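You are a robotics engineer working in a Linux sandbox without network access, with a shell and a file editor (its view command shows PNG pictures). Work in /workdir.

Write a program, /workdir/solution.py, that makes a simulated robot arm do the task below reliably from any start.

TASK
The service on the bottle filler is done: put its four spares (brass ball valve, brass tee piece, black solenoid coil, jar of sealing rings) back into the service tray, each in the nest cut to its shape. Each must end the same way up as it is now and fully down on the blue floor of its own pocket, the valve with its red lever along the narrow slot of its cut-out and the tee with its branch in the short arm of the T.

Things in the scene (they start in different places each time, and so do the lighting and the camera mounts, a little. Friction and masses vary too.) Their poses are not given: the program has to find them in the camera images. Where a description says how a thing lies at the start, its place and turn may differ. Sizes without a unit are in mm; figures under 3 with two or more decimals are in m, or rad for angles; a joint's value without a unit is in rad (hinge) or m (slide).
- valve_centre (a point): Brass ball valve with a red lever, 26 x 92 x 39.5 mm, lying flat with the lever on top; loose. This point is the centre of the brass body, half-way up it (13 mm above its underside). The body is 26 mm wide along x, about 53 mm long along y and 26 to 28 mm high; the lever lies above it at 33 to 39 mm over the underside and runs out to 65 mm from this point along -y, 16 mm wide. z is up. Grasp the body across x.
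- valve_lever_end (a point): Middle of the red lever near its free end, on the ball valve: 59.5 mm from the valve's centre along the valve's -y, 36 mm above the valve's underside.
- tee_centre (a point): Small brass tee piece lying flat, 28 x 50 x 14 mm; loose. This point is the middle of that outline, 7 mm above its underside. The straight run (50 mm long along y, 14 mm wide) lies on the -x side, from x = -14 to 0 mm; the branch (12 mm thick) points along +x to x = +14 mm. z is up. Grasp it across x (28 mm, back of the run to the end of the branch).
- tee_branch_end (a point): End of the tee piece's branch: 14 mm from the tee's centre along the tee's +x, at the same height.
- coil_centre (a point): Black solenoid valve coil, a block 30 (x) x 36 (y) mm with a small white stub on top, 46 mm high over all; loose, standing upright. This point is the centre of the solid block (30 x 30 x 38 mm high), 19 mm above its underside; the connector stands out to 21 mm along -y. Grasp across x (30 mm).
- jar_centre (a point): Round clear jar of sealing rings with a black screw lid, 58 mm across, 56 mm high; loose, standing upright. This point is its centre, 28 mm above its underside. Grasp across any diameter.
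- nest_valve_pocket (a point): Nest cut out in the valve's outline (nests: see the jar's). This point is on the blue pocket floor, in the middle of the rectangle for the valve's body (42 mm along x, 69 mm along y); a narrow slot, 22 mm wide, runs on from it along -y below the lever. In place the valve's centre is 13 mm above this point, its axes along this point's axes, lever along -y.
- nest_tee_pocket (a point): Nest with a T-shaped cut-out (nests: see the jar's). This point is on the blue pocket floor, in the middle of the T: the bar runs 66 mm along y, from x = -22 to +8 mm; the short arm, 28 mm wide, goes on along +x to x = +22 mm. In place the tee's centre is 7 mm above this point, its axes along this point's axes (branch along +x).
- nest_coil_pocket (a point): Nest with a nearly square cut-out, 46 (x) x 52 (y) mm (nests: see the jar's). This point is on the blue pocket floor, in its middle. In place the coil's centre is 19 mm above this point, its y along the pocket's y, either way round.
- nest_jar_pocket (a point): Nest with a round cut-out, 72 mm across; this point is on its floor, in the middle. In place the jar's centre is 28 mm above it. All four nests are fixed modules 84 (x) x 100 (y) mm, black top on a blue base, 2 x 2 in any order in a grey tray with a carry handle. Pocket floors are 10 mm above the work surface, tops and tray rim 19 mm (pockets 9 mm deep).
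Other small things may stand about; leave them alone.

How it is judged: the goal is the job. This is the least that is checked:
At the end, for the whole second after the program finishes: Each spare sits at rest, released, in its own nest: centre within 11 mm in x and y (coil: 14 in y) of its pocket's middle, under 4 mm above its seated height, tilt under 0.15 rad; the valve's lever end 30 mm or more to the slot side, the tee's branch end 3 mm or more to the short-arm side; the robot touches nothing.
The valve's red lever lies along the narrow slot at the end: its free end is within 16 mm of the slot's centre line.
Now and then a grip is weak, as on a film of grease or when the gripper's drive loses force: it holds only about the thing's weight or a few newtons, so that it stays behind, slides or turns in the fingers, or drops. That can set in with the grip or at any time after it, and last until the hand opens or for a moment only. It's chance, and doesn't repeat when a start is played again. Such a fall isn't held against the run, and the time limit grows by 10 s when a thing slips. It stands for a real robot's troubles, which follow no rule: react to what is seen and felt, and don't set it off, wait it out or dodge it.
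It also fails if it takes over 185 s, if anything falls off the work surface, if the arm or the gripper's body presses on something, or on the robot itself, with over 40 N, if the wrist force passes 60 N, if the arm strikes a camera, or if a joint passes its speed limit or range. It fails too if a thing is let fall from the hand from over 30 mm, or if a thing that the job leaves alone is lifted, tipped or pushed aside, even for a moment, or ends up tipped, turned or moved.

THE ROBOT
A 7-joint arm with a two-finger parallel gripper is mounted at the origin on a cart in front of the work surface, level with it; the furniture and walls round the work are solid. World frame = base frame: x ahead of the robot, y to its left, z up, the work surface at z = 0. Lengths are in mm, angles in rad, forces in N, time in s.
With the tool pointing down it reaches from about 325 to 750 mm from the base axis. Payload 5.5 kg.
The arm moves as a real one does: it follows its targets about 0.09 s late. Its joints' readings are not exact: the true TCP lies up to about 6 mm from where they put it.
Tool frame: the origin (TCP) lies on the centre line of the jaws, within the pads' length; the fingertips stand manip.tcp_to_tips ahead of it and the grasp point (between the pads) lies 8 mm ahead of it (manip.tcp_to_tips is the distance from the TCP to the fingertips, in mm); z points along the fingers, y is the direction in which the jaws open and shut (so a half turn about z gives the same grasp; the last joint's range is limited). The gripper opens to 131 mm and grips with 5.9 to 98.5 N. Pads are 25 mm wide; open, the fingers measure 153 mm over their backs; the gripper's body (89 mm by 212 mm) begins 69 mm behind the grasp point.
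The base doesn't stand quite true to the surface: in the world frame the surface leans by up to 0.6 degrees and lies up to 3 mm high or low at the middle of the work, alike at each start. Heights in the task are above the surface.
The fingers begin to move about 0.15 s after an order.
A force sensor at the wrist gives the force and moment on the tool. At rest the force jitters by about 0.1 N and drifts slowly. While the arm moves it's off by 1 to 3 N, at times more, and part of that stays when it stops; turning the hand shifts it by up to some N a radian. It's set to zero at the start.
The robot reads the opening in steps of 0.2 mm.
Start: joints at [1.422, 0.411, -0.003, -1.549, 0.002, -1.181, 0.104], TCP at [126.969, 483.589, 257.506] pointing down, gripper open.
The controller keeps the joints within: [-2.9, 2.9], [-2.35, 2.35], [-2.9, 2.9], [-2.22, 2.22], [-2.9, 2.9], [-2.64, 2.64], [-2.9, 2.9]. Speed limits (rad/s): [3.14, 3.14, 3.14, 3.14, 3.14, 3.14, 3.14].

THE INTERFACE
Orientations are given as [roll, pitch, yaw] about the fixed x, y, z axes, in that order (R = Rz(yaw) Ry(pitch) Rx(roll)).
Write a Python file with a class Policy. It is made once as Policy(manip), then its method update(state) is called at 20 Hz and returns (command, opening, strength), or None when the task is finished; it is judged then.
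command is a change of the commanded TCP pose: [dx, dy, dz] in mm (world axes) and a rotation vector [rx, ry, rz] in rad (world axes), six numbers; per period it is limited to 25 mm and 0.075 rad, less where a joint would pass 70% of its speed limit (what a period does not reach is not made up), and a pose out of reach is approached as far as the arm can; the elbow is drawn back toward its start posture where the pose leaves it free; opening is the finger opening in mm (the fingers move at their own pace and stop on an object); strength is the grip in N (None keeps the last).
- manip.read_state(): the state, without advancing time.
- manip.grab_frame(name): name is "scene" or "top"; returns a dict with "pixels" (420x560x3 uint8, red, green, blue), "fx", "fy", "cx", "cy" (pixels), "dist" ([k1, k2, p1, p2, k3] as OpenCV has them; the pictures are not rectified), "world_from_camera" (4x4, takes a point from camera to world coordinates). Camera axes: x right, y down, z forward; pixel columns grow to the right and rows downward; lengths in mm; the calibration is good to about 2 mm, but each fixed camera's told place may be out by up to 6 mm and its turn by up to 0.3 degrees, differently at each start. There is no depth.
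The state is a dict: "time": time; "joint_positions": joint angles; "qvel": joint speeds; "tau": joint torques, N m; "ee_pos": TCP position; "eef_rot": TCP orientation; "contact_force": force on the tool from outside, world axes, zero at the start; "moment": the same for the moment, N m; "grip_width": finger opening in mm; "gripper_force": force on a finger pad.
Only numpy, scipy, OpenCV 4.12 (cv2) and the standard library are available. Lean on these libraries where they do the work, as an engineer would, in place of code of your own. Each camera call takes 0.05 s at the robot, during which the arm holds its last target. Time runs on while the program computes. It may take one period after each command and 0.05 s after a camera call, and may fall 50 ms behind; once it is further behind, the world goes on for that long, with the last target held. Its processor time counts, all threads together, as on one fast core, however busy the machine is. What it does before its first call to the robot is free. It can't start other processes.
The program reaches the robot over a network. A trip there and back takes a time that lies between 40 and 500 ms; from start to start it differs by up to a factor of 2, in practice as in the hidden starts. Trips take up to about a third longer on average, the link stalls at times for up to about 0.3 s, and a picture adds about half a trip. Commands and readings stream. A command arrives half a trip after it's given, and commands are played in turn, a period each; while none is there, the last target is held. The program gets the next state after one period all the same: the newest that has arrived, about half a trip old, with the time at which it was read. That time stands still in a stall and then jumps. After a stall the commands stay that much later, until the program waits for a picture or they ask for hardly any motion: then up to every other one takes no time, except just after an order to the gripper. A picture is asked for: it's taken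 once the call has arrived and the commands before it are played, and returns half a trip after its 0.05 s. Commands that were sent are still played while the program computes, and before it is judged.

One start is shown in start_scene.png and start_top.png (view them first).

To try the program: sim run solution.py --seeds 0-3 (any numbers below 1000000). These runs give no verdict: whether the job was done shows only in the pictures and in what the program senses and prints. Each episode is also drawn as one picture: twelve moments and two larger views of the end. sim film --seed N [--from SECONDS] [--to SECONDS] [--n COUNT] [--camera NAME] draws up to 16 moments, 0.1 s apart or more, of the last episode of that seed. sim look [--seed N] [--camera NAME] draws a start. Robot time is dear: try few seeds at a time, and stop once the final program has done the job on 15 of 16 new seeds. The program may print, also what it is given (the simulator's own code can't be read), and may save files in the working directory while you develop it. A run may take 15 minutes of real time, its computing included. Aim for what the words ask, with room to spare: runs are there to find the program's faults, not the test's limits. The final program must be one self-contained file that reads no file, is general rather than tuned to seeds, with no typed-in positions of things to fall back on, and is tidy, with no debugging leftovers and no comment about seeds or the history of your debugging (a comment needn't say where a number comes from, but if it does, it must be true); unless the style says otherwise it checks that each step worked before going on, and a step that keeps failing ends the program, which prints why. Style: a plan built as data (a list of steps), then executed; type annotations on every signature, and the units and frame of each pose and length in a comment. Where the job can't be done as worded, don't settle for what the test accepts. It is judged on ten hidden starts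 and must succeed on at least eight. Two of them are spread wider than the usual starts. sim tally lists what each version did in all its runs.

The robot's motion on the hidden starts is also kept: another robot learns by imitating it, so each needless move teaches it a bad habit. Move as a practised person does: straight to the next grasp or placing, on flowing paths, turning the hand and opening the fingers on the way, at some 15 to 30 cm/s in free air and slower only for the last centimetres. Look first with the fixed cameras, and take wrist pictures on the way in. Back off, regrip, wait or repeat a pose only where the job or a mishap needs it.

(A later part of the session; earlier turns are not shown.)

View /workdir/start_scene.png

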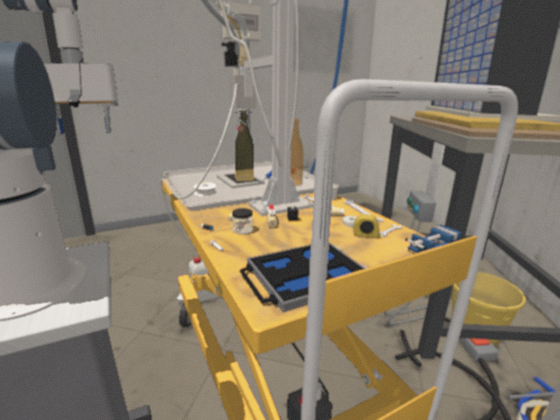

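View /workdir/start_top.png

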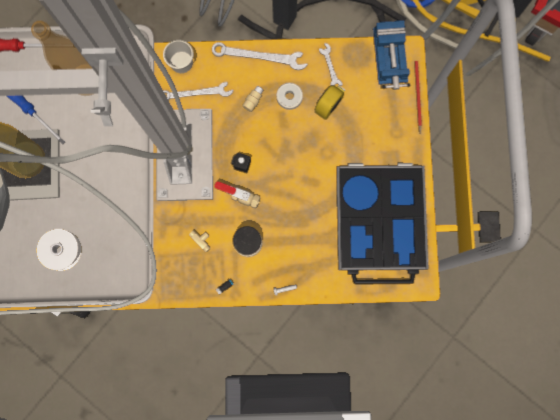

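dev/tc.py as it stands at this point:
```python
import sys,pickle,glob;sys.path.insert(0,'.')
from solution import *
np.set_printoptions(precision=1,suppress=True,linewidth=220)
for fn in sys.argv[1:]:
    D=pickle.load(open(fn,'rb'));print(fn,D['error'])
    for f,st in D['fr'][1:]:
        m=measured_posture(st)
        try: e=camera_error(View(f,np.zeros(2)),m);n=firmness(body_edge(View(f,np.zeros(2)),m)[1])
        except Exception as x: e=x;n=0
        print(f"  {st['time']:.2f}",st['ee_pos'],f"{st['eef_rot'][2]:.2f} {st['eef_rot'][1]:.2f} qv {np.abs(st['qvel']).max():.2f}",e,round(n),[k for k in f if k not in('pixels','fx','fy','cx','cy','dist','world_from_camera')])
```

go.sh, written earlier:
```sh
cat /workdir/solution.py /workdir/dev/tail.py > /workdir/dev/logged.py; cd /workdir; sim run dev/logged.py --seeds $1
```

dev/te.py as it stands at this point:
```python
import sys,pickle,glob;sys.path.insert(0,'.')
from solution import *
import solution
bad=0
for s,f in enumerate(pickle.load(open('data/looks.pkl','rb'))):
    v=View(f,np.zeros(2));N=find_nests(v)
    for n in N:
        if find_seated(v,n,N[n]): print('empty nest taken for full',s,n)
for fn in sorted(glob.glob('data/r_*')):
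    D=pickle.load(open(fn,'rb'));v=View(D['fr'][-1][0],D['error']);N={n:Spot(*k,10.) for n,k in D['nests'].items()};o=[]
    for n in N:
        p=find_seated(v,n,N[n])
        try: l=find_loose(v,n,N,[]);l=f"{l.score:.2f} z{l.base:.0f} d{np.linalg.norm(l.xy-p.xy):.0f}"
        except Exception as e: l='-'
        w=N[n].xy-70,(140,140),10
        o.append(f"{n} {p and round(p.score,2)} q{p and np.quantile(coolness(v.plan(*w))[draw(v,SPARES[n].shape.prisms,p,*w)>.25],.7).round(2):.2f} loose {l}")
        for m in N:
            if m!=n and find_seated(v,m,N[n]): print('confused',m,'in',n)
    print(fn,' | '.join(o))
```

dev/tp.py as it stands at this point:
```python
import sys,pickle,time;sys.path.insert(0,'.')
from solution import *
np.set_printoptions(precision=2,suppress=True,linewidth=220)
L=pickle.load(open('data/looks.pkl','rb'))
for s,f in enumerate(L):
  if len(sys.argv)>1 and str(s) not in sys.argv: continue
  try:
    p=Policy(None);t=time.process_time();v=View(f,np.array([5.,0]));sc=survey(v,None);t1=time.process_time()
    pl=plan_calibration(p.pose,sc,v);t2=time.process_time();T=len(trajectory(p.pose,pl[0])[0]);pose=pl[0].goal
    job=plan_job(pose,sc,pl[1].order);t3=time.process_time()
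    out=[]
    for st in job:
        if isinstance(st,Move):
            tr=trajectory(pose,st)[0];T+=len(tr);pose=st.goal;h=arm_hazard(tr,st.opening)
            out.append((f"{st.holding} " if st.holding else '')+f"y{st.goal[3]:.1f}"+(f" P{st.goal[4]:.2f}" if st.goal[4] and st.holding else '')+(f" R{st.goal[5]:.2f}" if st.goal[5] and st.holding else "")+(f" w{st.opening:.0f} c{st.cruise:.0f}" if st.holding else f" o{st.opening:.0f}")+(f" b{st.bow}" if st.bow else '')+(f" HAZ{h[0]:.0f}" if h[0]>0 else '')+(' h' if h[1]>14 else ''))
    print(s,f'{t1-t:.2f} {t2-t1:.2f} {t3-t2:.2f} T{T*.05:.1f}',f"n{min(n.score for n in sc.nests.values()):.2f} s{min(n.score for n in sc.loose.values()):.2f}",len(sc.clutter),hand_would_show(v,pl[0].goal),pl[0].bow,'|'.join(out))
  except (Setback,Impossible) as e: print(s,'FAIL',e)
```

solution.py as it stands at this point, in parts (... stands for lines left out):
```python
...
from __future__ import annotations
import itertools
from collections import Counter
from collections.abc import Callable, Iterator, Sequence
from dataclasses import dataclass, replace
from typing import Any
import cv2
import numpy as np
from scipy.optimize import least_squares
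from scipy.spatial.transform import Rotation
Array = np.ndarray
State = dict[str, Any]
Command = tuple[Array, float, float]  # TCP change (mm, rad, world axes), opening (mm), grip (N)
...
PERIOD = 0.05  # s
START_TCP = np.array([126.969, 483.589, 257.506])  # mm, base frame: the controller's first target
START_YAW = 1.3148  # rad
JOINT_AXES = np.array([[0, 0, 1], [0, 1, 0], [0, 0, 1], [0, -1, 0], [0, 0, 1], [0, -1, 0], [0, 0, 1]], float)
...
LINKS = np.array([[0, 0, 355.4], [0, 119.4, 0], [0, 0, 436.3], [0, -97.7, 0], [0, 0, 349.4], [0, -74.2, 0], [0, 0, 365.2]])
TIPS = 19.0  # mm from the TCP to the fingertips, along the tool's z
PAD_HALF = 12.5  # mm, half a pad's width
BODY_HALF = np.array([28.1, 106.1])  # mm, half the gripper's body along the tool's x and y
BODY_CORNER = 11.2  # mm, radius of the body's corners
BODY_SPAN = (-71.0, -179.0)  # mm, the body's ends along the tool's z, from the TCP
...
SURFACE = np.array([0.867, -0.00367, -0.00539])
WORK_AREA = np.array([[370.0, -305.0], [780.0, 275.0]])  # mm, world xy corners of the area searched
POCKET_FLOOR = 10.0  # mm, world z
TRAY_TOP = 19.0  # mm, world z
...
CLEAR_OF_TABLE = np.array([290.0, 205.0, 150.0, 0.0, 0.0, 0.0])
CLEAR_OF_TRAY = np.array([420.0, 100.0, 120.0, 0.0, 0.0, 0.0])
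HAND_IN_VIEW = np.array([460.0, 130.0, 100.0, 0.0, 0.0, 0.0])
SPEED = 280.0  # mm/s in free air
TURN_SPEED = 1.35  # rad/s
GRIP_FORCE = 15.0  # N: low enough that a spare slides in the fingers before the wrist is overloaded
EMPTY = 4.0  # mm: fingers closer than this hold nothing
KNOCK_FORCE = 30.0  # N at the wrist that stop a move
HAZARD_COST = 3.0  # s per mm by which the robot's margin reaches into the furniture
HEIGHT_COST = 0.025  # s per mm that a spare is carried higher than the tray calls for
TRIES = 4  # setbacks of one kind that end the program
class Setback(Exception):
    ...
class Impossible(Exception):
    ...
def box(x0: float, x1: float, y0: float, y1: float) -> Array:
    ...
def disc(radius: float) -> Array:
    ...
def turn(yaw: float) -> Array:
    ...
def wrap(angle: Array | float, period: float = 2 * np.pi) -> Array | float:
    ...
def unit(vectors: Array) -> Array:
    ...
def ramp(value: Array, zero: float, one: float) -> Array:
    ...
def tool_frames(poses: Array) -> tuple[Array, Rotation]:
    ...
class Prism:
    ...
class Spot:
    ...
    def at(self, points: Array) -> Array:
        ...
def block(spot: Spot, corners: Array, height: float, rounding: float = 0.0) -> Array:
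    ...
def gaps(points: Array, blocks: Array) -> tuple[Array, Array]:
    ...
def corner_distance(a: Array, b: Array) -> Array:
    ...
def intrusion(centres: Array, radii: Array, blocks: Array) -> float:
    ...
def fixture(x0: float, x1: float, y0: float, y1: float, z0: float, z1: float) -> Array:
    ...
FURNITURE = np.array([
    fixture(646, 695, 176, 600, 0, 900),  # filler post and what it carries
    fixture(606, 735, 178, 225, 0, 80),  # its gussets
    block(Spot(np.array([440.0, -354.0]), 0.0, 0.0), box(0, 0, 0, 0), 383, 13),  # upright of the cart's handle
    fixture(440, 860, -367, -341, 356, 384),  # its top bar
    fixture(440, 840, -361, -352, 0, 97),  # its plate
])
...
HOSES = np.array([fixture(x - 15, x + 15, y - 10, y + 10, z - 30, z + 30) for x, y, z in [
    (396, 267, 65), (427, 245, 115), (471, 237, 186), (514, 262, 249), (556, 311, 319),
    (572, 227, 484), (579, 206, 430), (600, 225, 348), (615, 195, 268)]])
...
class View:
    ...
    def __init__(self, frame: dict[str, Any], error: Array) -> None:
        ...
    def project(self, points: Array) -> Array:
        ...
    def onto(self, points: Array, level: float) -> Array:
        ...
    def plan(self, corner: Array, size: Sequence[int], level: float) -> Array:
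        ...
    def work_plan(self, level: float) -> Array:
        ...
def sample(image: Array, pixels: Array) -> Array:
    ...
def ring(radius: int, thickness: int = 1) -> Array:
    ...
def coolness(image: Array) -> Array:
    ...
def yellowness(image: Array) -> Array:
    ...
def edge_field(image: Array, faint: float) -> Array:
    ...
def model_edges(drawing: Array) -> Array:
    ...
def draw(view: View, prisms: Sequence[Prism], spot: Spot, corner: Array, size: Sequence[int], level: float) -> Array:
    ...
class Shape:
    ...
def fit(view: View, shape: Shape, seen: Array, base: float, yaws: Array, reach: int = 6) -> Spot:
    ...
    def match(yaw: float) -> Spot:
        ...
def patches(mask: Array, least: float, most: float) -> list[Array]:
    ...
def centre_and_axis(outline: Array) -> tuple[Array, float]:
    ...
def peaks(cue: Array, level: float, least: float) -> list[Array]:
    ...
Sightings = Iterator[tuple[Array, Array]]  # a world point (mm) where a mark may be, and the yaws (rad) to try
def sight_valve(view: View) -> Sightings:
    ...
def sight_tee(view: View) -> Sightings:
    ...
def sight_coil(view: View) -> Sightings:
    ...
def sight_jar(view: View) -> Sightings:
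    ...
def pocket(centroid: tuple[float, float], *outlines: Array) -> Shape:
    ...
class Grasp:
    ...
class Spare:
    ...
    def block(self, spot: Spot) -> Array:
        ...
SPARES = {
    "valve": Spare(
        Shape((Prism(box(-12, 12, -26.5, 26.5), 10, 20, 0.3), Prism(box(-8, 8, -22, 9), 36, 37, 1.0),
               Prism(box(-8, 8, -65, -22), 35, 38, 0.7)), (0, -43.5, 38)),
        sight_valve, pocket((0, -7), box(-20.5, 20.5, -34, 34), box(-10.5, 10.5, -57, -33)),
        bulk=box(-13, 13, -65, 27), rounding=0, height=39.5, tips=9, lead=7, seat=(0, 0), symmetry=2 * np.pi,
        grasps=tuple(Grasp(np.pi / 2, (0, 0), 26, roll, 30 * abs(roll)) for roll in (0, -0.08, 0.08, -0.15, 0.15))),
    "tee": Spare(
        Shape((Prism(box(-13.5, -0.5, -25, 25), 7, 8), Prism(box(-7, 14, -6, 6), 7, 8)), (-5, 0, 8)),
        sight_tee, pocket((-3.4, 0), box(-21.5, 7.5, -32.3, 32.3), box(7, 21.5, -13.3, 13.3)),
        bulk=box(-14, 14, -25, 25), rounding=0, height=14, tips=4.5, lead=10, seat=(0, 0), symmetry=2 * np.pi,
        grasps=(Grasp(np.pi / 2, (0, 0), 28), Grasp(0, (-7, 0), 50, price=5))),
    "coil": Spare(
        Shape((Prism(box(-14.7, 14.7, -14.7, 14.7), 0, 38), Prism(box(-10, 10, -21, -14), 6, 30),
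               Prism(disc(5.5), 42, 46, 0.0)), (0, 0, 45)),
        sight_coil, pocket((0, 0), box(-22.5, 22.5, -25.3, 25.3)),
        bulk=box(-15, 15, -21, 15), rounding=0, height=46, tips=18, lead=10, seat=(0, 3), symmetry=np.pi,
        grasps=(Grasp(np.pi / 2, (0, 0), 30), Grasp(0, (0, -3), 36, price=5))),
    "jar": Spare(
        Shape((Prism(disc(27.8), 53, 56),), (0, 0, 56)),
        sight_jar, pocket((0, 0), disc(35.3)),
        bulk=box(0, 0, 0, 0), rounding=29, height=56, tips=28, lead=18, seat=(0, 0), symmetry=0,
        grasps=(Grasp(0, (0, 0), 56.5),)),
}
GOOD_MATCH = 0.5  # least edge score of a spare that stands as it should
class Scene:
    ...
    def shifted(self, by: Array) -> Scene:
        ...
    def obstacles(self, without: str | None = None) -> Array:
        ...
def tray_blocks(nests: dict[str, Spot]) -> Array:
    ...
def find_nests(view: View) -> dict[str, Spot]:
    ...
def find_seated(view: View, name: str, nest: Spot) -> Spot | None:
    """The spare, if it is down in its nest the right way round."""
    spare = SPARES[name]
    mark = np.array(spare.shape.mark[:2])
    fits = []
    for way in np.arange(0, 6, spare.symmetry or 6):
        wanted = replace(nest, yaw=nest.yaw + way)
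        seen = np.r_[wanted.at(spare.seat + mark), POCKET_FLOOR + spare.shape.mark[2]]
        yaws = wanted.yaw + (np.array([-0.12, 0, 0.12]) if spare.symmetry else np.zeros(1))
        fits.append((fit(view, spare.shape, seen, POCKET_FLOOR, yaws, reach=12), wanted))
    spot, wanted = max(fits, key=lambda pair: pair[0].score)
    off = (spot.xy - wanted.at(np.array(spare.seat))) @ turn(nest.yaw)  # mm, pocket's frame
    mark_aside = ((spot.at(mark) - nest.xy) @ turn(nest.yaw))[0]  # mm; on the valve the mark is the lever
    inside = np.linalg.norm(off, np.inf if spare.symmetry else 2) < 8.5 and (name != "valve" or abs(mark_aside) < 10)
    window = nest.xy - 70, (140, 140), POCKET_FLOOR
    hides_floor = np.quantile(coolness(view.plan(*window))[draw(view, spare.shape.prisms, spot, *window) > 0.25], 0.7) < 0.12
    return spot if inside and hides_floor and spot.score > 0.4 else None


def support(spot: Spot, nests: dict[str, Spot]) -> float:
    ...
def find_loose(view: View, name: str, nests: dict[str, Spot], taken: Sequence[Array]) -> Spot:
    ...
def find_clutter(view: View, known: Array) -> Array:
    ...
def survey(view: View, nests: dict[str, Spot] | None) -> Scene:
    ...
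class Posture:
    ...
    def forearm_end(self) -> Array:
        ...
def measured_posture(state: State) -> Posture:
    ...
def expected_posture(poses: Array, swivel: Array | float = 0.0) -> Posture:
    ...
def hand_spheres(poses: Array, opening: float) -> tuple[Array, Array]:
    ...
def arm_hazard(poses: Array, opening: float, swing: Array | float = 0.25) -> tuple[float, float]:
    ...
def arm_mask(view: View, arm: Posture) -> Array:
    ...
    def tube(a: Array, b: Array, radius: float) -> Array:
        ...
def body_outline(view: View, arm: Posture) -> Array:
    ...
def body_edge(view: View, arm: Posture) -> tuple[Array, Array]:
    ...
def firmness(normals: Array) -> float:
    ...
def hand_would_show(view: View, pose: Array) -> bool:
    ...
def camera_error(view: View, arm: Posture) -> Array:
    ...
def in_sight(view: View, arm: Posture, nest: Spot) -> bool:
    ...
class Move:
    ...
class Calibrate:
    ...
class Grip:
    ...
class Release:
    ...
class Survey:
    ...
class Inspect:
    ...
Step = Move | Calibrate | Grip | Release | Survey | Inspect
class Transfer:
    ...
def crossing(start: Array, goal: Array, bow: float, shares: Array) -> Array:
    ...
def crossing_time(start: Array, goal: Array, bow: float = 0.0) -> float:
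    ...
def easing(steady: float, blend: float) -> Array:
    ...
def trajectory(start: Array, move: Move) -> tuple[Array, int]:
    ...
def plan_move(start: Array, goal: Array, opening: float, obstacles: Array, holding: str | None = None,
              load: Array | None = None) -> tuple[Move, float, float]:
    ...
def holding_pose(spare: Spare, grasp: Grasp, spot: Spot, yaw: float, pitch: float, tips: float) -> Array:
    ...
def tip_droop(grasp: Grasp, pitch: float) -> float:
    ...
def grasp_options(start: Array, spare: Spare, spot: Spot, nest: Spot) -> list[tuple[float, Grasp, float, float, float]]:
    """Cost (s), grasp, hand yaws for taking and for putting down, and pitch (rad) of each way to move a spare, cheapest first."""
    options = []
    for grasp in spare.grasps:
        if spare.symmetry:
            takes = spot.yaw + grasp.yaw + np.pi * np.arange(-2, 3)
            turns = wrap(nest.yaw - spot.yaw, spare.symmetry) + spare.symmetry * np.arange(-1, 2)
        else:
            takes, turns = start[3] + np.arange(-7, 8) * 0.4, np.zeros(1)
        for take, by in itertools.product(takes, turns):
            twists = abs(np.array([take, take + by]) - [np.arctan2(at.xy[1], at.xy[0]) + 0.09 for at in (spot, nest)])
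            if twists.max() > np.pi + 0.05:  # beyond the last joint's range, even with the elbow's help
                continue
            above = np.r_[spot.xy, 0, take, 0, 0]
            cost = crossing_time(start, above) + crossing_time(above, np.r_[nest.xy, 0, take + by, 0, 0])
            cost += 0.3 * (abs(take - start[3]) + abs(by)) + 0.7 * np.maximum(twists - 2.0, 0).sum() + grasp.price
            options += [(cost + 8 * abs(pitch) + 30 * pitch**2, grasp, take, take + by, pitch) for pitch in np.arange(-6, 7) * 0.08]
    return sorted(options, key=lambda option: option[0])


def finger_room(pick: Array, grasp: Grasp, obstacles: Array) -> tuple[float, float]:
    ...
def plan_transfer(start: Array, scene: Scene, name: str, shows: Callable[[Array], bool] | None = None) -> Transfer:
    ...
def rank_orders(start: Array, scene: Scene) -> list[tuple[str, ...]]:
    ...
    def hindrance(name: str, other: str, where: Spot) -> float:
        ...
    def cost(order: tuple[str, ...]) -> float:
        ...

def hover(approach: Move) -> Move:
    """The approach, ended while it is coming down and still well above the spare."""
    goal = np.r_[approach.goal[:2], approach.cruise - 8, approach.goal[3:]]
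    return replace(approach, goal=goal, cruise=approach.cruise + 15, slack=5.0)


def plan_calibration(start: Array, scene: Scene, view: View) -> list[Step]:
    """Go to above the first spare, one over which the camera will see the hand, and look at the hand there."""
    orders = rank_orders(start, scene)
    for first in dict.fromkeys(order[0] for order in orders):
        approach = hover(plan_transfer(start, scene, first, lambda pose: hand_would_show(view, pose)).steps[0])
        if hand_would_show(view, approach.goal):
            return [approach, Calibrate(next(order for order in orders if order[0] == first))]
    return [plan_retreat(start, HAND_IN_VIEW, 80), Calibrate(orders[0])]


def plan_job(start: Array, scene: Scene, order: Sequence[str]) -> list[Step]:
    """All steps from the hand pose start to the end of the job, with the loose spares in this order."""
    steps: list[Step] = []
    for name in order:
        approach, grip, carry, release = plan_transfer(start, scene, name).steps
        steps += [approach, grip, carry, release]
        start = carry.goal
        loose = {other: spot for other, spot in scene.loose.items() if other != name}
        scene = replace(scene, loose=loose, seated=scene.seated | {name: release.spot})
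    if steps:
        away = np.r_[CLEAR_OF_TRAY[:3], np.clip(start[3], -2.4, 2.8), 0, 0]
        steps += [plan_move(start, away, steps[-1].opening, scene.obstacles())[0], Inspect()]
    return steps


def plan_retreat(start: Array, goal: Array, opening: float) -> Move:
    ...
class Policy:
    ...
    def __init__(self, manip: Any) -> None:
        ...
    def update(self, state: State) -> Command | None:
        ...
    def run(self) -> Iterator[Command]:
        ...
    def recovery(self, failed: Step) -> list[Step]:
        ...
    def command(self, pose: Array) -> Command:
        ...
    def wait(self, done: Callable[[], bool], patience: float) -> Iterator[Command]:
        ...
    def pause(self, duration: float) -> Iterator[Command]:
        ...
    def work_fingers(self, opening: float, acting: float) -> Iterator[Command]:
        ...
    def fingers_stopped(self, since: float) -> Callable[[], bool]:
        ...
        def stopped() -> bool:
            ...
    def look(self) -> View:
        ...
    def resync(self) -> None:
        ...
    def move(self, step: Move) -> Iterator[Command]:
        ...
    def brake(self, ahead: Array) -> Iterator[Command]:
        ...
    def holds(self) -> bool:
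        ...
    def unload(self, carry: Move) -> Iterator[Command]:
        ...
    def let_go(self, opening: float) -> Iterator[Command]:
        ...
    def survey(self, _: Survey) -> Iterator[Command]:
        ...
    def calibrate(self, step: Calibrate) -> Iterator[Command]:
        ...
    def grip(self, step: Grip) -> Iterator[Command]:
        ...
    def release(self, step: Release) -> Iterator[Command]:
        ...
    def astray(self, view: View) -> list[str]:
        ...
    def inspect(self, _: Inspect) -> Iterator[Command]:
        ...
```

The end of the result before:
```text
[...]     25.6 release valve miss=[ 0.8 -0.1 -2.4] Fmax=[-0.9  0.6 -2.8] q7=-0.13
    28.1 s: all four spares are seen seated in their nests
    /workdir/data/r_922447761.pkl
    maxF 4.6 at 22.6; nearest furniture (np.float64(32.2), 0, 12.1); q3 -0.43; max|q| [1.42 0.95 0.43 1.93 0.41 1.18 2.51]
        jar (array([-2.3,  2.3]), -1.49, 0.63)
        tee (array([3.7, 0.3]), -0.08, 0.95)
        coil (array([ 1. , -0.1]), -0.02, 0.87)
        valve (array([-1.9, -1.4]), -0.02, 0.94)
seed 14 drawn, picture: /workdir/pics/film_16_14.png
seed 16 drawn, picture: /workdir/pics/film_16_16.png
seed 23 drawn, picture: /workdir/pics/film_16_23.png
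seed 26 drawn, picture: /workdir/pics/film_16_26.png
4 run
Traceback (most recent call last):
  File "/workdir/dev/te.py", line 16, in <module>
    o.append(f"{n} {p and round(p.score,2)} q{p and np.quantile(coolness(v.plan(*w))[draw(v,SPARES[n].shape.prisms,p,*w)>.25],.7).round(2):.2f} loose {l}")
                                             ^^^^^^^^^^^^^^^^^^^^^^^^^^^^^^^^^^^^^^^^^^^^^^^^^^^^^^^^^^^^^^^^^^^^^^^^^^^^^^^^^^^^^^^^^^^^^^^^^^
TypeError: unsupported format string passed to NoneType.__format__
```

```bash
cd /workdir; python3 - <<'E'
s=open('dev/te.py').read()
a=s.index("        w=N[n]");b=s.index("        for m in N")
s=s[:a]+'''        w=N[n].xy-70,(140,140),10;q=Spot(*D['want'][n],10.) if p is None else p
        o.append(f"{n} {p and round(p.score,2)} q{np.quantile(coolness(v.plan(*w))[draw(v,SPARES[n].shape.prisms,q,*w)>.25],[.3,.5,.7]).round(2)} loose {l}")
'''+s[b:].replace("print('confused',m,'in',n)","print('confused',m,'in',n,find_seated(v,m,N[n]).score)")
open('dev/te.py','w').write(s)
E
python3 dev/te.py; python3 dev/tc.py data/r_922447*; python3 - <<'E'
import sys,pickle,glob;sys.path.insert(0,'/workdir')
from solution import *
for fn in sorted(glob.glob('/workdir/data/r_922447*')):
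    D=pickle.load(open(fn,'rb'));v=View(D['fr'][-1][0],D['error']);N={n:Spot(*k,10.) for n,k in D['nests'].items()}
    print(fn,[(n,N[n].xy.round().tolist(),(find_seated(v,n,N[n]).xy-w[0]).round(1).tolist()) for n,w in D['want'].items()])
E
```

```text
confused coil in tee 0.4080464839935303
data/r_922403915.pkl valve 0.99 q[-0.39 -0.17 -0.03] loose 1.00 z10 d0 | tee 1.02 q[-0.13 -0.12 -0.11] loose 1.01 z12 d1 | coil None q[-0.03 -0.02  0.15] loose - | jar 0.69 q[-0.04 -0.04 -0.04] loose 0.69 z10 d0
data/r_922423600.pkl valve 0.92 q[-0.37 -0.2  -0.11] loose 0.89 z10 d0 | tee 0.91 q[-0.21 -0.21 -0.19] loose 0.90 z12 d1 | coil 0.78 q[-0.17 -0.14 -0.1 ] loose 0.78 z10 d0 | jar 0.75 q[-0.12 -0.11 -0.09] loose 0.75 z10 d0
data/r_922424023.pkl valve 1.02 q[-0.42 -0.19 -0.04] loose 1.02 z10 d0 | tee 0.97 q[-0.15 -0.14 -0.14] loose 0.97 z10 d0 | coil 0.65 q[-0.03 -0.02  0.04] loose 0.67 z10 d0 | jar 0.68 q[-0.04 -0.04 -0.04] loose 0.67 z10 d0
data/r_922424045.pkl valve 0.9 q[-0.4  -0.21 -0.07] loose 0.90 z10 d0 | tee 0.94 q[-0.2  -0.19 -0.18] loose 0.94 z12 d0 | coil 0.7 q[-0.04 -0.03  0.05] loose 0.71 z10 d0 | jar 0.76 q[-0.05 -0.05 -0.05] loose 0.75 z10 d0
confused tee in valve 0.4683344066143036
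confused coil in valve 0.4325065612792969
data/r_922426312.pkl valve 1.03 q[-0.41 -0.2  -0.08] loose 1.03 z10 d0 | tee 0.96 q[-0.21 -0.19 -0.17] loose 0.96 z12 d0 | coil 0.54 q[-0.04 -0.03  0.01] loose 0.58 z10 d1 | jar 0.82 q[-0.05 -0.05 -0.04] loose 0.82 z10 d0
confused coil in valve 0.4737895131111145
data/r_922447580.pkl valve 1.02 q[-0.44 -0.19 -0.06] loose 1.03 z10 d0 | tee 0.95 q[-0.15 -0.14 -0.13] loose 0.96 z12 d0 | coil 0.75 q[-0.03 -0.02  0.09] loose 0.76 z10 d1 | jar 0.72 q[-0.04 -0.04 -0.04] loose 0.72 z10 d0
confused coil in valve 0.4288996458053589
data/r_922447621.pkl valve 0.96 q[-0.43 -0.22 -0.12] loose 0.97 z10 d0 | tee 0.98 q[-0.23 -0.23 -0.22] loose 0.98 z12 d1 | coil 0.75 q[-0.05 -0.04  0.05] loose 0.75 z10 d0 | jar 0.85 q[-0.06 -0.06 -0.05] loose 0.84 z10 d0
confused coil in valve 0.439794659614563
data/r_922447761.pkl valve 0.94 q[-0.35 -0.19 -0.04] loose 0.94 z10 d0 | tee 0.95 q[-0.18 -0.16 -0.14] loose 0.94 z14 d1 | coil 0.87 q[-0.09 -0.08  0.03] loose 0.86 z10 d0 | jar 0.63 q[-0.08 -0.08 -0.07] loose 0.63 z10 d0
confused coil in valve 0.4367334246635437
data/r_922447825.pkl valve 0.88 q[-0.46 -0.21 -0.07] loose 0.88 z10 d0 | tee 0.98 q[-0.2  -0.19 -0.18] loose 0.98 z12 d0 | coil 0.72 q[-0.04 -0.03  0.08] loose 0.71 z10 d0 | jar 0.78 q[-0.05 -0.05 -0.05] loose 0.77 z10 d0
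data/r_922447580.pkl [-0.5 -1.4]
  4.60 [488.2  -2.9  92.4] -0.95 0.00 qv 0.02 [-0.5 -1.4] 24 []
  11.78 [698.2  81.7  24.4] 1.19 -0.24 qv 0.01 the hand is hidden from the camera 0 []
  18.68 [421.8 166.5  28.5] -1.54 -0.00 qv 0.02 [-1.8  0.9] 45 []
  24.65 [523.   69.6  46.9] -2.00 -0.00 qv 0.02 [0.2 0.2] 20 []
  29.06 [420.   99.7 138.4] -2.00 -0.00 qv 0.01 [0.1 0.8] 23 []
data/r_922447621.pkl [ 1.3 -0.7]
  4.95 [666.3  84.8  52.6] 0.22 -0.48 qv 0.00 [ 1.3 -0.7] 29 []
  13.89 [449.5   8.8  38.5] 0.43 0.00 qv 0.02 the hand does not stand out against the table 0 []
  19.17 [524.   85.5  48. ] -0.16 -0.00 qv 0.02 [2.3 0.7] 25 []
  24.35 [617.   -3.1  28.2] -0.80 0.00 qv 0.02 the hand does not stand out against the table 0 []
  28.59 [420.4  99.9 138.7] -0.16 -0.00 qv 0.01 [2.9 0.7] 23 []
data/r_922447761.pkl [-2.2  7.5]
  4.59 [566.6  40.1  92.5] 0.91 0.00 qv 0.00 [-2.2  7.5] 22 []
  11.50 [653.4  18.2  22.3] 0.82 -0.08 qv 0.01 [-2.8  7.2] 15 []
  16.04 [499.5  -3.6  36.8] 0.64 0.00 qv 0.02 the hand does not stand out against the table 0 []
  22.07 [483.1 167.9  30.1] -2.31 0.00 qv 0.01 [-5.8  7.2] 28 []
  28.10 [420.4  99.6 139.2] 0.08 -0.00 qv 0.00 [-2.1  7.7] 25 []
data/r_922447825.pkl [ 1.3 10.5]
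  5.63 [649.8  63.9  85.4] 2.39 -0.16 qv 0.00 [ 1.3 10.5] 11 []
  14.89 [685.7 -34.   25.9] -2.16 0.00 qv 0.00 [-0.  11.3] 7 []
  21.38 [541.1 -16.5  47.4] 0.15 0.00 qv 0.01 the hand does not stand out against the table 0 []
  27.49 [427.7 103.8  38. ] -0.93 -0.00 qv 0.01 [ 0.4 10.8] 32 []
  32.77 [420.8 100.1 139.1] 0.15 -0.00 qv 0.01 [ 1.3 10. ] 25 []
/workdir/data/r_922447580.pkl [('coil', [596.0, -189.0], [3.0, 0.3]), ('tee', [601.0, -105.0], [0.3, 3.7]), ('valve', [507.0, -184.0], [-1.0, 0.5]), ('jar', [501.0, -100.0], [-0.3, 1.0])]
/workdir/data/r_922447621.pkl [('tee', [627.0, -193.0], [4.2, -0.3]), ('coil', [529.0, -177.0], [-0.3, 1.7]), ('jar', [640.0, -110.0], [1.3, 1.7]), ('valve', [553.0, -95.0], [1.3, 2.3])]
/workdir/data/r_922447761.pkl [('jar', [645.0, -188.0], [-2.3, 2.3]), ('tee', [539.0, -112.0], [0.6, -3.7]), ('coil', [638.0, -105.0], [0.0, 1.0]), ('valve', [557.0, -195.0], [-1.6, 1.8])]
/workdir/data/r_922447825.pkl [('valve', [495.0, -148.0], [-2.4, -1.1]), ('tee', [497.0, -233.0], [5.2, -2.6]), ('jar', [596.0, -218.0], [4.0, 2.3]), ('coil', [583.0, -135.0], [2.3, 0.7])]
```

```bash
cd /workdir; python3 - <<'E'
s=open('solution.py').read()
def rep(a,b,n=1):
    global s
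    assert s.count(a)==n,(a,s.count(a)); s=s.replace(a,b)
def between(a,b,new):
    global s
    i=s.index(a);j=s.index(b,i);s=s[:i]+new+s[j:]
rep("np.quantile(coolness(view.plan(*window))[draw(view, spare.shape.prisms, spot, *window) > 0.25], 0.7) < 0.12","np.median(coolness(view.plan(*window))[draw(view, spare.shape.prisms, spot, *window) > 0.25]) < 0.12")
rep('''    options = []
    for grasp in spare.grasps:''','''    above_it = np.linalg.norm(start[:2] - spot.xy) < 40  # then the hand is already turned to suit, and should stay so
    options = []
    for grasp in spare.grasps:''')
rep("cost += 0.3 * (abs(take - start[3]) + abs(by)) + 0.7 * np.maximum(twists - 2.0, 0).sum() + grasp.price",
"cost += (3.0 if above_it else 0.3) * abs(take - start[3]) + 0.3 * abs(by)\n            cost += 0.7 * np.maximum(twists - 2.0, 0).sum() + grasp.price")
between("def plan_calibration(","def plan_job",'''def plan_calibration(start: Array, scene: Scene, view: View) -> list[Step]:
    """Go to above the first spare and look at the hand there.

    That spare is one over which the camera will see the hand, and that is not hard by the furniture.
    """
    orders = rank_orders(start, scene)
    for first in dict.fromkeys(order[0] for order in orders):
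        transfer = plan_transfer(start, scene, first, lambda pose: hand_would_show(view, pose))
        approach = hover(transfer.steps[0])
        if not approach.goal[4:].any() and transfer.hazard == 0 and hand_would_show(view, approach.goal):
            return [approach, Calibrate(next(order for order in orders if order[0] == first))]
    return [plan_retreat(start, HAND_IN_VIEW, 80), Calibrate(orders[0])]


''')
open('solution.py','w').write(s)
E
python3 - <<'E'
s=open('/workdir/dev/tp.py').read()
s=s.replace("pl[0].bow,'|'","pl[0].bow,'SWITCH' if np.abs(job[0].goal-pl[0].goal)[[0,1,3,4,5]].dot([.01,.01,1,1,1])>.2 else '','|'")
s=s.replace("job=plan_job(pose,sc,","job=plan_job(pose,sc.shifted(np.random.default_rng(s).uniform(-7,7,2)),")
open('/workdir/dev/tp.py','w').write(s)
E
python3 dev/tp.py | grep -E "FAIL|False|SWITCH|HAZ"; python3 dev/tp.py | awk '{print $2,$3,$4}' | sort -k2 | tail -3;  bash dev/go.sh 100-105
```

```text
15 0.43 0.01 0.08 T20.0 n0.83 s0.65 3 True 0  y1.3 o72|jar y1.3 w56 c69|y1.4 o44|tee y-0.2 w28 c46|y-1.1 o46 HAZ1|coil y-0.2 P0.24 w30 c59 b-45 HAZ1|y-0.2 o42|valve y-0.2 w26 c50|y-0.2 o38
0.42 0.19 0.09
0.37 0.20 0.07
0.42 0.28 0.09
seed 100: ran (32.91 s, 0.96 s of it while the program computed)
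  peaks (forces smoothed over 0.04 s; joint_speed as a share of its limit): {'wrist_N': 5.0, 'joint_speed': 0.34}
  printed:
    4.8 camera error [ 1.7 -3.7]
    6.4 grip jar w=56.9 f=15.0 pose=[573.69  72.51  31.6    0.91   0.     0.  ] miss=[-0.4 -0.2 -4.5] F=[-0.9  0.3  2.3] q7=-0.70 unchecked=set()
    9.6 release jar miss=[ 0.7 -0.2 -2.9] Fmax=[-1.2 -0.3 -1.2] q7=-1.17
    12.7 grip coil w=29.9 f=15.0 pose=[585.59 -29.31  21.6    1.53   0.     0.  ] miss=[-0.9  0.1 -2.1] F=[ 0.   0.3 -1.2] q7=-1.39 unchecked=set()
    15.7 release coil miss=[-0.9  0.1 -5.7] Fmax=[-0.5  1.4  4.4] q7=-0.06
    19.3 grip tee w=27.8 f=15.0 pose=[518.97 184.8    8.1   -1.03   0.     0.  ] miss=[ 0.7  0.2 -0. ] F=[-0.9  1.3 -0.5] q7=1.37 unchecked=set()
    22.5 release tee miss=[-1.5  0.7 -4. ] Fmax=[-1.9 -0.   0.6] q7=-0.09
    25.8 grip valve w=25.6 f=14.9 pose=[471.47  88.6   12.6    1.32   0.     0.  ] miss=[-0.6  0.1 -1.4] F=[-0.  -0.1 -1.9] q7=-0.86 unchecked=set()
    28.7 release valve miss=[-0.7 -0.1 -4.7] Fmax=[-0.7  0.9 -2.5] q7=-0.11
    31.1 s: all four spares are seen seated in their nests
    /workdir/data/r_922464411.pkl
    maxF 4.6 at 15.6; nearest furniture (np.float64(13.7), 1, 18.7); q3 -0.20; max|q| [1.42 0.93 0.27 1.95 0.23 1.18 1.4 ]
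        jar (array([1.3, 2.3]), -1.76, 0.63)
        coil (array([ 0.7, -0.2]), 0.02, 0.75)
        tee (array([5., 4.]), 0.0, 1.0)
        valve (array([ 1. , -0.2]), 0.04, 0.96)
seed 101: ran (31.89 s, 0.87 s of it while the program computed)
  peaks (forces smoothed over 0.04 s; joint_speed as a share of its limit): {'wrist_N': 4.54, 'joint_speed': 0.47}
  printed:
    4.5 camera error [3.9 2.9]
    6.0 grip jar w=56.4 f=15.1 pose=[453.77  -0.31  31.6    1.31   0.     0.  ] miss=[ 0.3  0.  -3.2] F=[-1.3  0.2  1.8] q7=-1.30 unchecked=set()
    8.4 release jar miss=[ 0.4 -0.1 -3.5] Fmax=[-0.8  0.2 -0.6] q7=-1.59
    11.7 grip tee w=27.8 f=15.0 pose=[559.05 -24.24   8.1   -0.06   0.     0.  ] miss=[ 1.2 -0.2  0.2] F=[ 1.2 -0.6 -0.2] q7=0.00 unchecked=set()
    15.4 release tee miss=[ 0.1  0.1 -3.1] Fmax=[-0.4 -1.7 -0.9] q7=2.77
    18.4 grip valve w=25.6 f=14.9 pose=[519.55 123.89  12.6   -2.18   0.     0.  ] miss=[ 0.6 -0.  -0.3] F=[ 0.3 -2.3 -1.7] q7=2.40 unchecked=set()
    21.0 release valve miss=[ 0.  -0.5 -3. ] Fmax=[-0.8 -1.4 -2.9] q7=2.78
    24.7 grip coil w=29.9 f=15.0 pose=[665.22  50.8   21.6   -1.01   0.16   0.  ] miss=[-0.4  0.3 -2. ] F=[ 1.6 -1.4 -1.3] q7=1.21 unchecked={'valve'}
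    27.3 release coil miss=[ 0.3 -0.2 -2.9] Fmax=[ 1.4  0.  -1.8] q7=-0.06
    30.1 s: all four spares are seen seated in their nests
    /workdir/data/r_922463771.pkl
    maxF 5.6 at 29.3; nearest furniture (np.float64(28.9), 0, 23.8); q3 -0.38; max|q| [1.42 1.11 0.47 1.96 0.42 1.4  2.79]
        jar (array([0., 1.]), -1.53, 0.61)
        tee (array([ 1.2, -2.4]), 0.0, 0.99)
        valve (array([-1.6,  2.7]), 0.0, 1.02)
        coil (array([ 0.2, -3.3]), 0.04, 0.74)
seed 102: ran (30.15 s, 0.74 s of it while the program computed)
  peaks (forces smoothed over 0.04 s; joint_speed as a share of its limit): {'wrist_N': 7.71, 'joint_speed': 0.49}
  printed:
    4.6 camera error [8.4 7.5]
    6.2 grip valve w=25.6 f=15.0 pose=[563.59  47.88  12.6    2.12   0.     0.  ] miss=[ 0.  -1.1 -3.6] F=[ 0.1 -0.2  1.6] q7=-1.90 unchecked=set()
    9.4 release valve miss=[-1.1  0.7 -5.6] Fmax=[0.6 1.6 8.4] q7=-0.48
    12.4 grip jar w=57.1 f=15.0 pose=[471.31  38.3   31.6   -0.08   0.     0.  ] miss=[ 0.3 -0.1 -0.7] F=[ 0.2 -0.3 -0.3] q7=0.13 unchecked=set()
    15.0 release jar miss=[ 0.1  0.1 -3.9] Fmax=[ 0.6  0.6 -0.8] q7=-0.20
    18.1 grip coil w=29.9 f=15.0 pose=[696.29 -22.14  21.6    1.34   0.     0.  ] miss=[-0.2  0.3 -1.6] F=[ 0.1  0.2 -1.2] q7=-1.11 unchecked=set()
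    20.8 release coil miss=[-0.6 -0.1 -4.4] Fmax=[-0.4 -0.6 -1.8] q7=-0.11
    24.0 grip tee w=27.8 f=15.0 pose=[491.54 128.62   8.1   -1.25   0.     0.  ] miss=[1.2 0.1 0.1] F=[ 0.5 -0.3 -0.4] q7=1.43 unchecked=set()
    26.5 release tee miss=[-0.4  0.3 -3.4] Fmax=[ 0.5  0.9 -0.8] q7=-0.02
    28.4 s: all four spares are seen seated in their nests
    /workdir/data/r_922463710.pkl
    maxF 11.5 at 9.4; nearest furniture (np.float64(24.3), 2, 9.6); q3 -0.34; max|q| [1.42 0.98 0.41 1.93 0.35 1.18 1.9 ]
        valve (array([0.7, 1.4]), 0.02, 1.04)
        jar (array([2.3, 0.7]), -1.65, 0.59)
        coil (array([0.3, 0.4]), 0.0, 0.8)
        tee (array([1.6, 5.8]), -0.0, 0.95)
seed 103: ran (5.2 s, 1.49 s of it while the program computed)
  peaks (forces smoothed over 0.04 s; joint_speed as a share of its limit): {'wrist_N': 0.14, 'joint_speed': 0.0}
  printed:
    0.4 s: the tee is not to be seen standing the right way up
    1.4 s: the tee is not to be seen standing the right way up
    2.4 s: the tee is not to be seen standing the right way up
    3.3 s: the tee is not to be seen standing the right way up
    Stopped: the tee is not to be seen standing the right way up, 4 times over
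    /workdir/data/r_922461213.pkl
    maxF 0.0 at 0.0; nearest furniture (np.float64(413.2), 0, 0.0); q3 -0.00; max|q| [1.42 0.41 0.   1.56 0.   1.18 0.1 ]
seed 104: ran (29.92 s, 0.78 s of it while the program computed)
  peaks (forces smoothed over 0.04 s; joint_speed as a share of its limit): {'wrist_N': 15.63, 'joint_speed': 0.28}
  printed:
    4.0 camera error [-3.8  5.1]
    5.6 grip coil w=29.9 f=15.0 pose=[399.47 159.24  21.6    1.37   0.     0.  ] miss=[ 0.8  0.5 -3.1] F=[-0.5 -0.   1.2] q7=-0.98 unchecked=set()
    9.2 release coil miss=[-1.2  0.3 -6.3] Fmax=[-1.3  2.4 14.5] q7=-0.23
    12.1 grip valve w=25.6 f=14.9 pose=[583.49 -30.85  12.6   -0.2    0.     0.  ] miss=[-0.2 -0.  -1.3] F=[-0.7 -0.3 -1.9] q7=0.22 unchecked=set()
    14.3 release valve miss=[ 0.5 -0.  -3.4] Fmax=[-0.4 -0.  -2.4] q7=0.03
    17.2 grip tee w=27.8 f=15.0 pose=[670.75   5.5    8.1    0.33   0.     0.  ] miss=[-1.7  0.1 -2.9] F=[ 0.1 -0.2 -0.6] q7=-0.12 unchecked=set()
    20.3 release tee miss=[ 1.1 -0.3 -3.1] Fmax=[-0.2 -1.3 -0.6] q7=-0.20
    23.4 grip jar w=56.2 f=15.0 pose=[455.5   33.37  31.6   -0.15   0.     0.  ] miss=[-1.8 -0.4 -2.3] F=[-0.3 -0.2 -0.7] q7=0.27 unchecked=set()
    25.8 release jar miss=[ 0.6 -0.1 -3.3] Fmax=[-1.  -0.5 -1. ] q7=-0.05
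    28.1 s: all four spares are seen seated in their nests
    /workdir/data/r_922464364.pkl
    maxF 14.7 at 9.1; nearest furniture (np.float64(15.9), 2, 21.0); q3 -0.26; max|q| [1.42 0.97 0.26 2.02 0.26 1.18 0.98]
        coil (array([ 0.9, -1.5]), -0.12, 0.66)
        valve (array([-1.7,  2.1]), 0.0, 0.96)
        tee (array([-0.6,  1.4]), -0.04, 0.95)
        jar (array([ 1.3, -0. ]), -1.72, 0.62)
seed 105: ran (32.48 s, 0.78 s of it while the program computed)
  peaks (forces smoothed over 0.04 s; joint_speed as a share of its limit): {'wrist_N': 18.24, 'joint_speed': 0.47}
  printed:
    4.6 camera error [ 8.3 12. ]
    6.4 grip coil w=29.9 f=14.9 pose=[443.67   3.37  21.6    1.67   0.     0.  ] miss=[ 0.4  0.1 -3.4] F=[-0.6 -0.2  0.5] q7=-1.64 unchecked=set()
    9.4 release coil miss=[-1.5  0.2 -6.2] Fmax=[-0.6  2.6 16.9] q7=-0.33
    13.6 grip tee w=27.8 f=15.0 pose=[535.85  89.49   8.1   -2.16   0.     0.  ] miss=[0.7 0.1 0.3] F=[-0.8 -2.2 -0.8] q7=2.20 unchecked=set()
    16.9 release tee miss=[ 0.2  0.1 -3. ] Fmax=[ 0.3 -2.4  0.4] q7=-0.07
    20.2 grip jar w=56.4 f=15.0 pose=[444.33 112.99  31.6   -0.02   0.     0.  ] miss=[-1.4 -0.5 -2.1] F=[ 1.1 -0.9 -0.8] q7=0.39 unchecked=set()
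    22.6 release jar miss=[ 1.3  1.2 -3.5] Fmax=[ 1.1 -1.8 -0.6] q7=-0.07
    26.0 grip valve w=25.6 f=14.9 pose=[684.58  46.29  12.6    0.75  -0.16   0.  ] miss=[-1.   0.1 -2.4] F=[ 0.4 -1.  -2.3] q7=-0.57 unchecked={'jar'}
    28.3 release valve miss=[ 0.1 -0.4 -3.4] Fmax=[ 0.7 -1.1 -3.2] q7=-0.15
    30.7 s: all four spares are seen seated in their nests
    /workdir/data/r_922467420.pkl
    maxF 17.2 at 9.3; nearest furniture (np.float64(22.6), 0, 24.8); q3 -0.43; max|q| [1.42 0.94 0.43 1.97 0.4  1.18 2.22]
        coil (array([1. , 2.7]), 0.02, 0.84)
        tee (array([ 3.4, -3.4]), -0.02, 0.98)
        jar (array([3.3, 2.3]), -1.57, 0.61)
        valve (array([-1.2,  1. ]), 0.02, 0.93)
seed 100 drawn, picture: /workdir/pics/film_22_100.png
seed 101 drawn, picture: /workdir/pics/film_22_101.png
seed 102 drawn, picture: /workdir/pics/film_22_102.png
seed 104 drawn, picture: /workdir/pics/film_22_104.png
seed 105 drawn, picture: /workdir/pics/film_22_105.png
6 run
```

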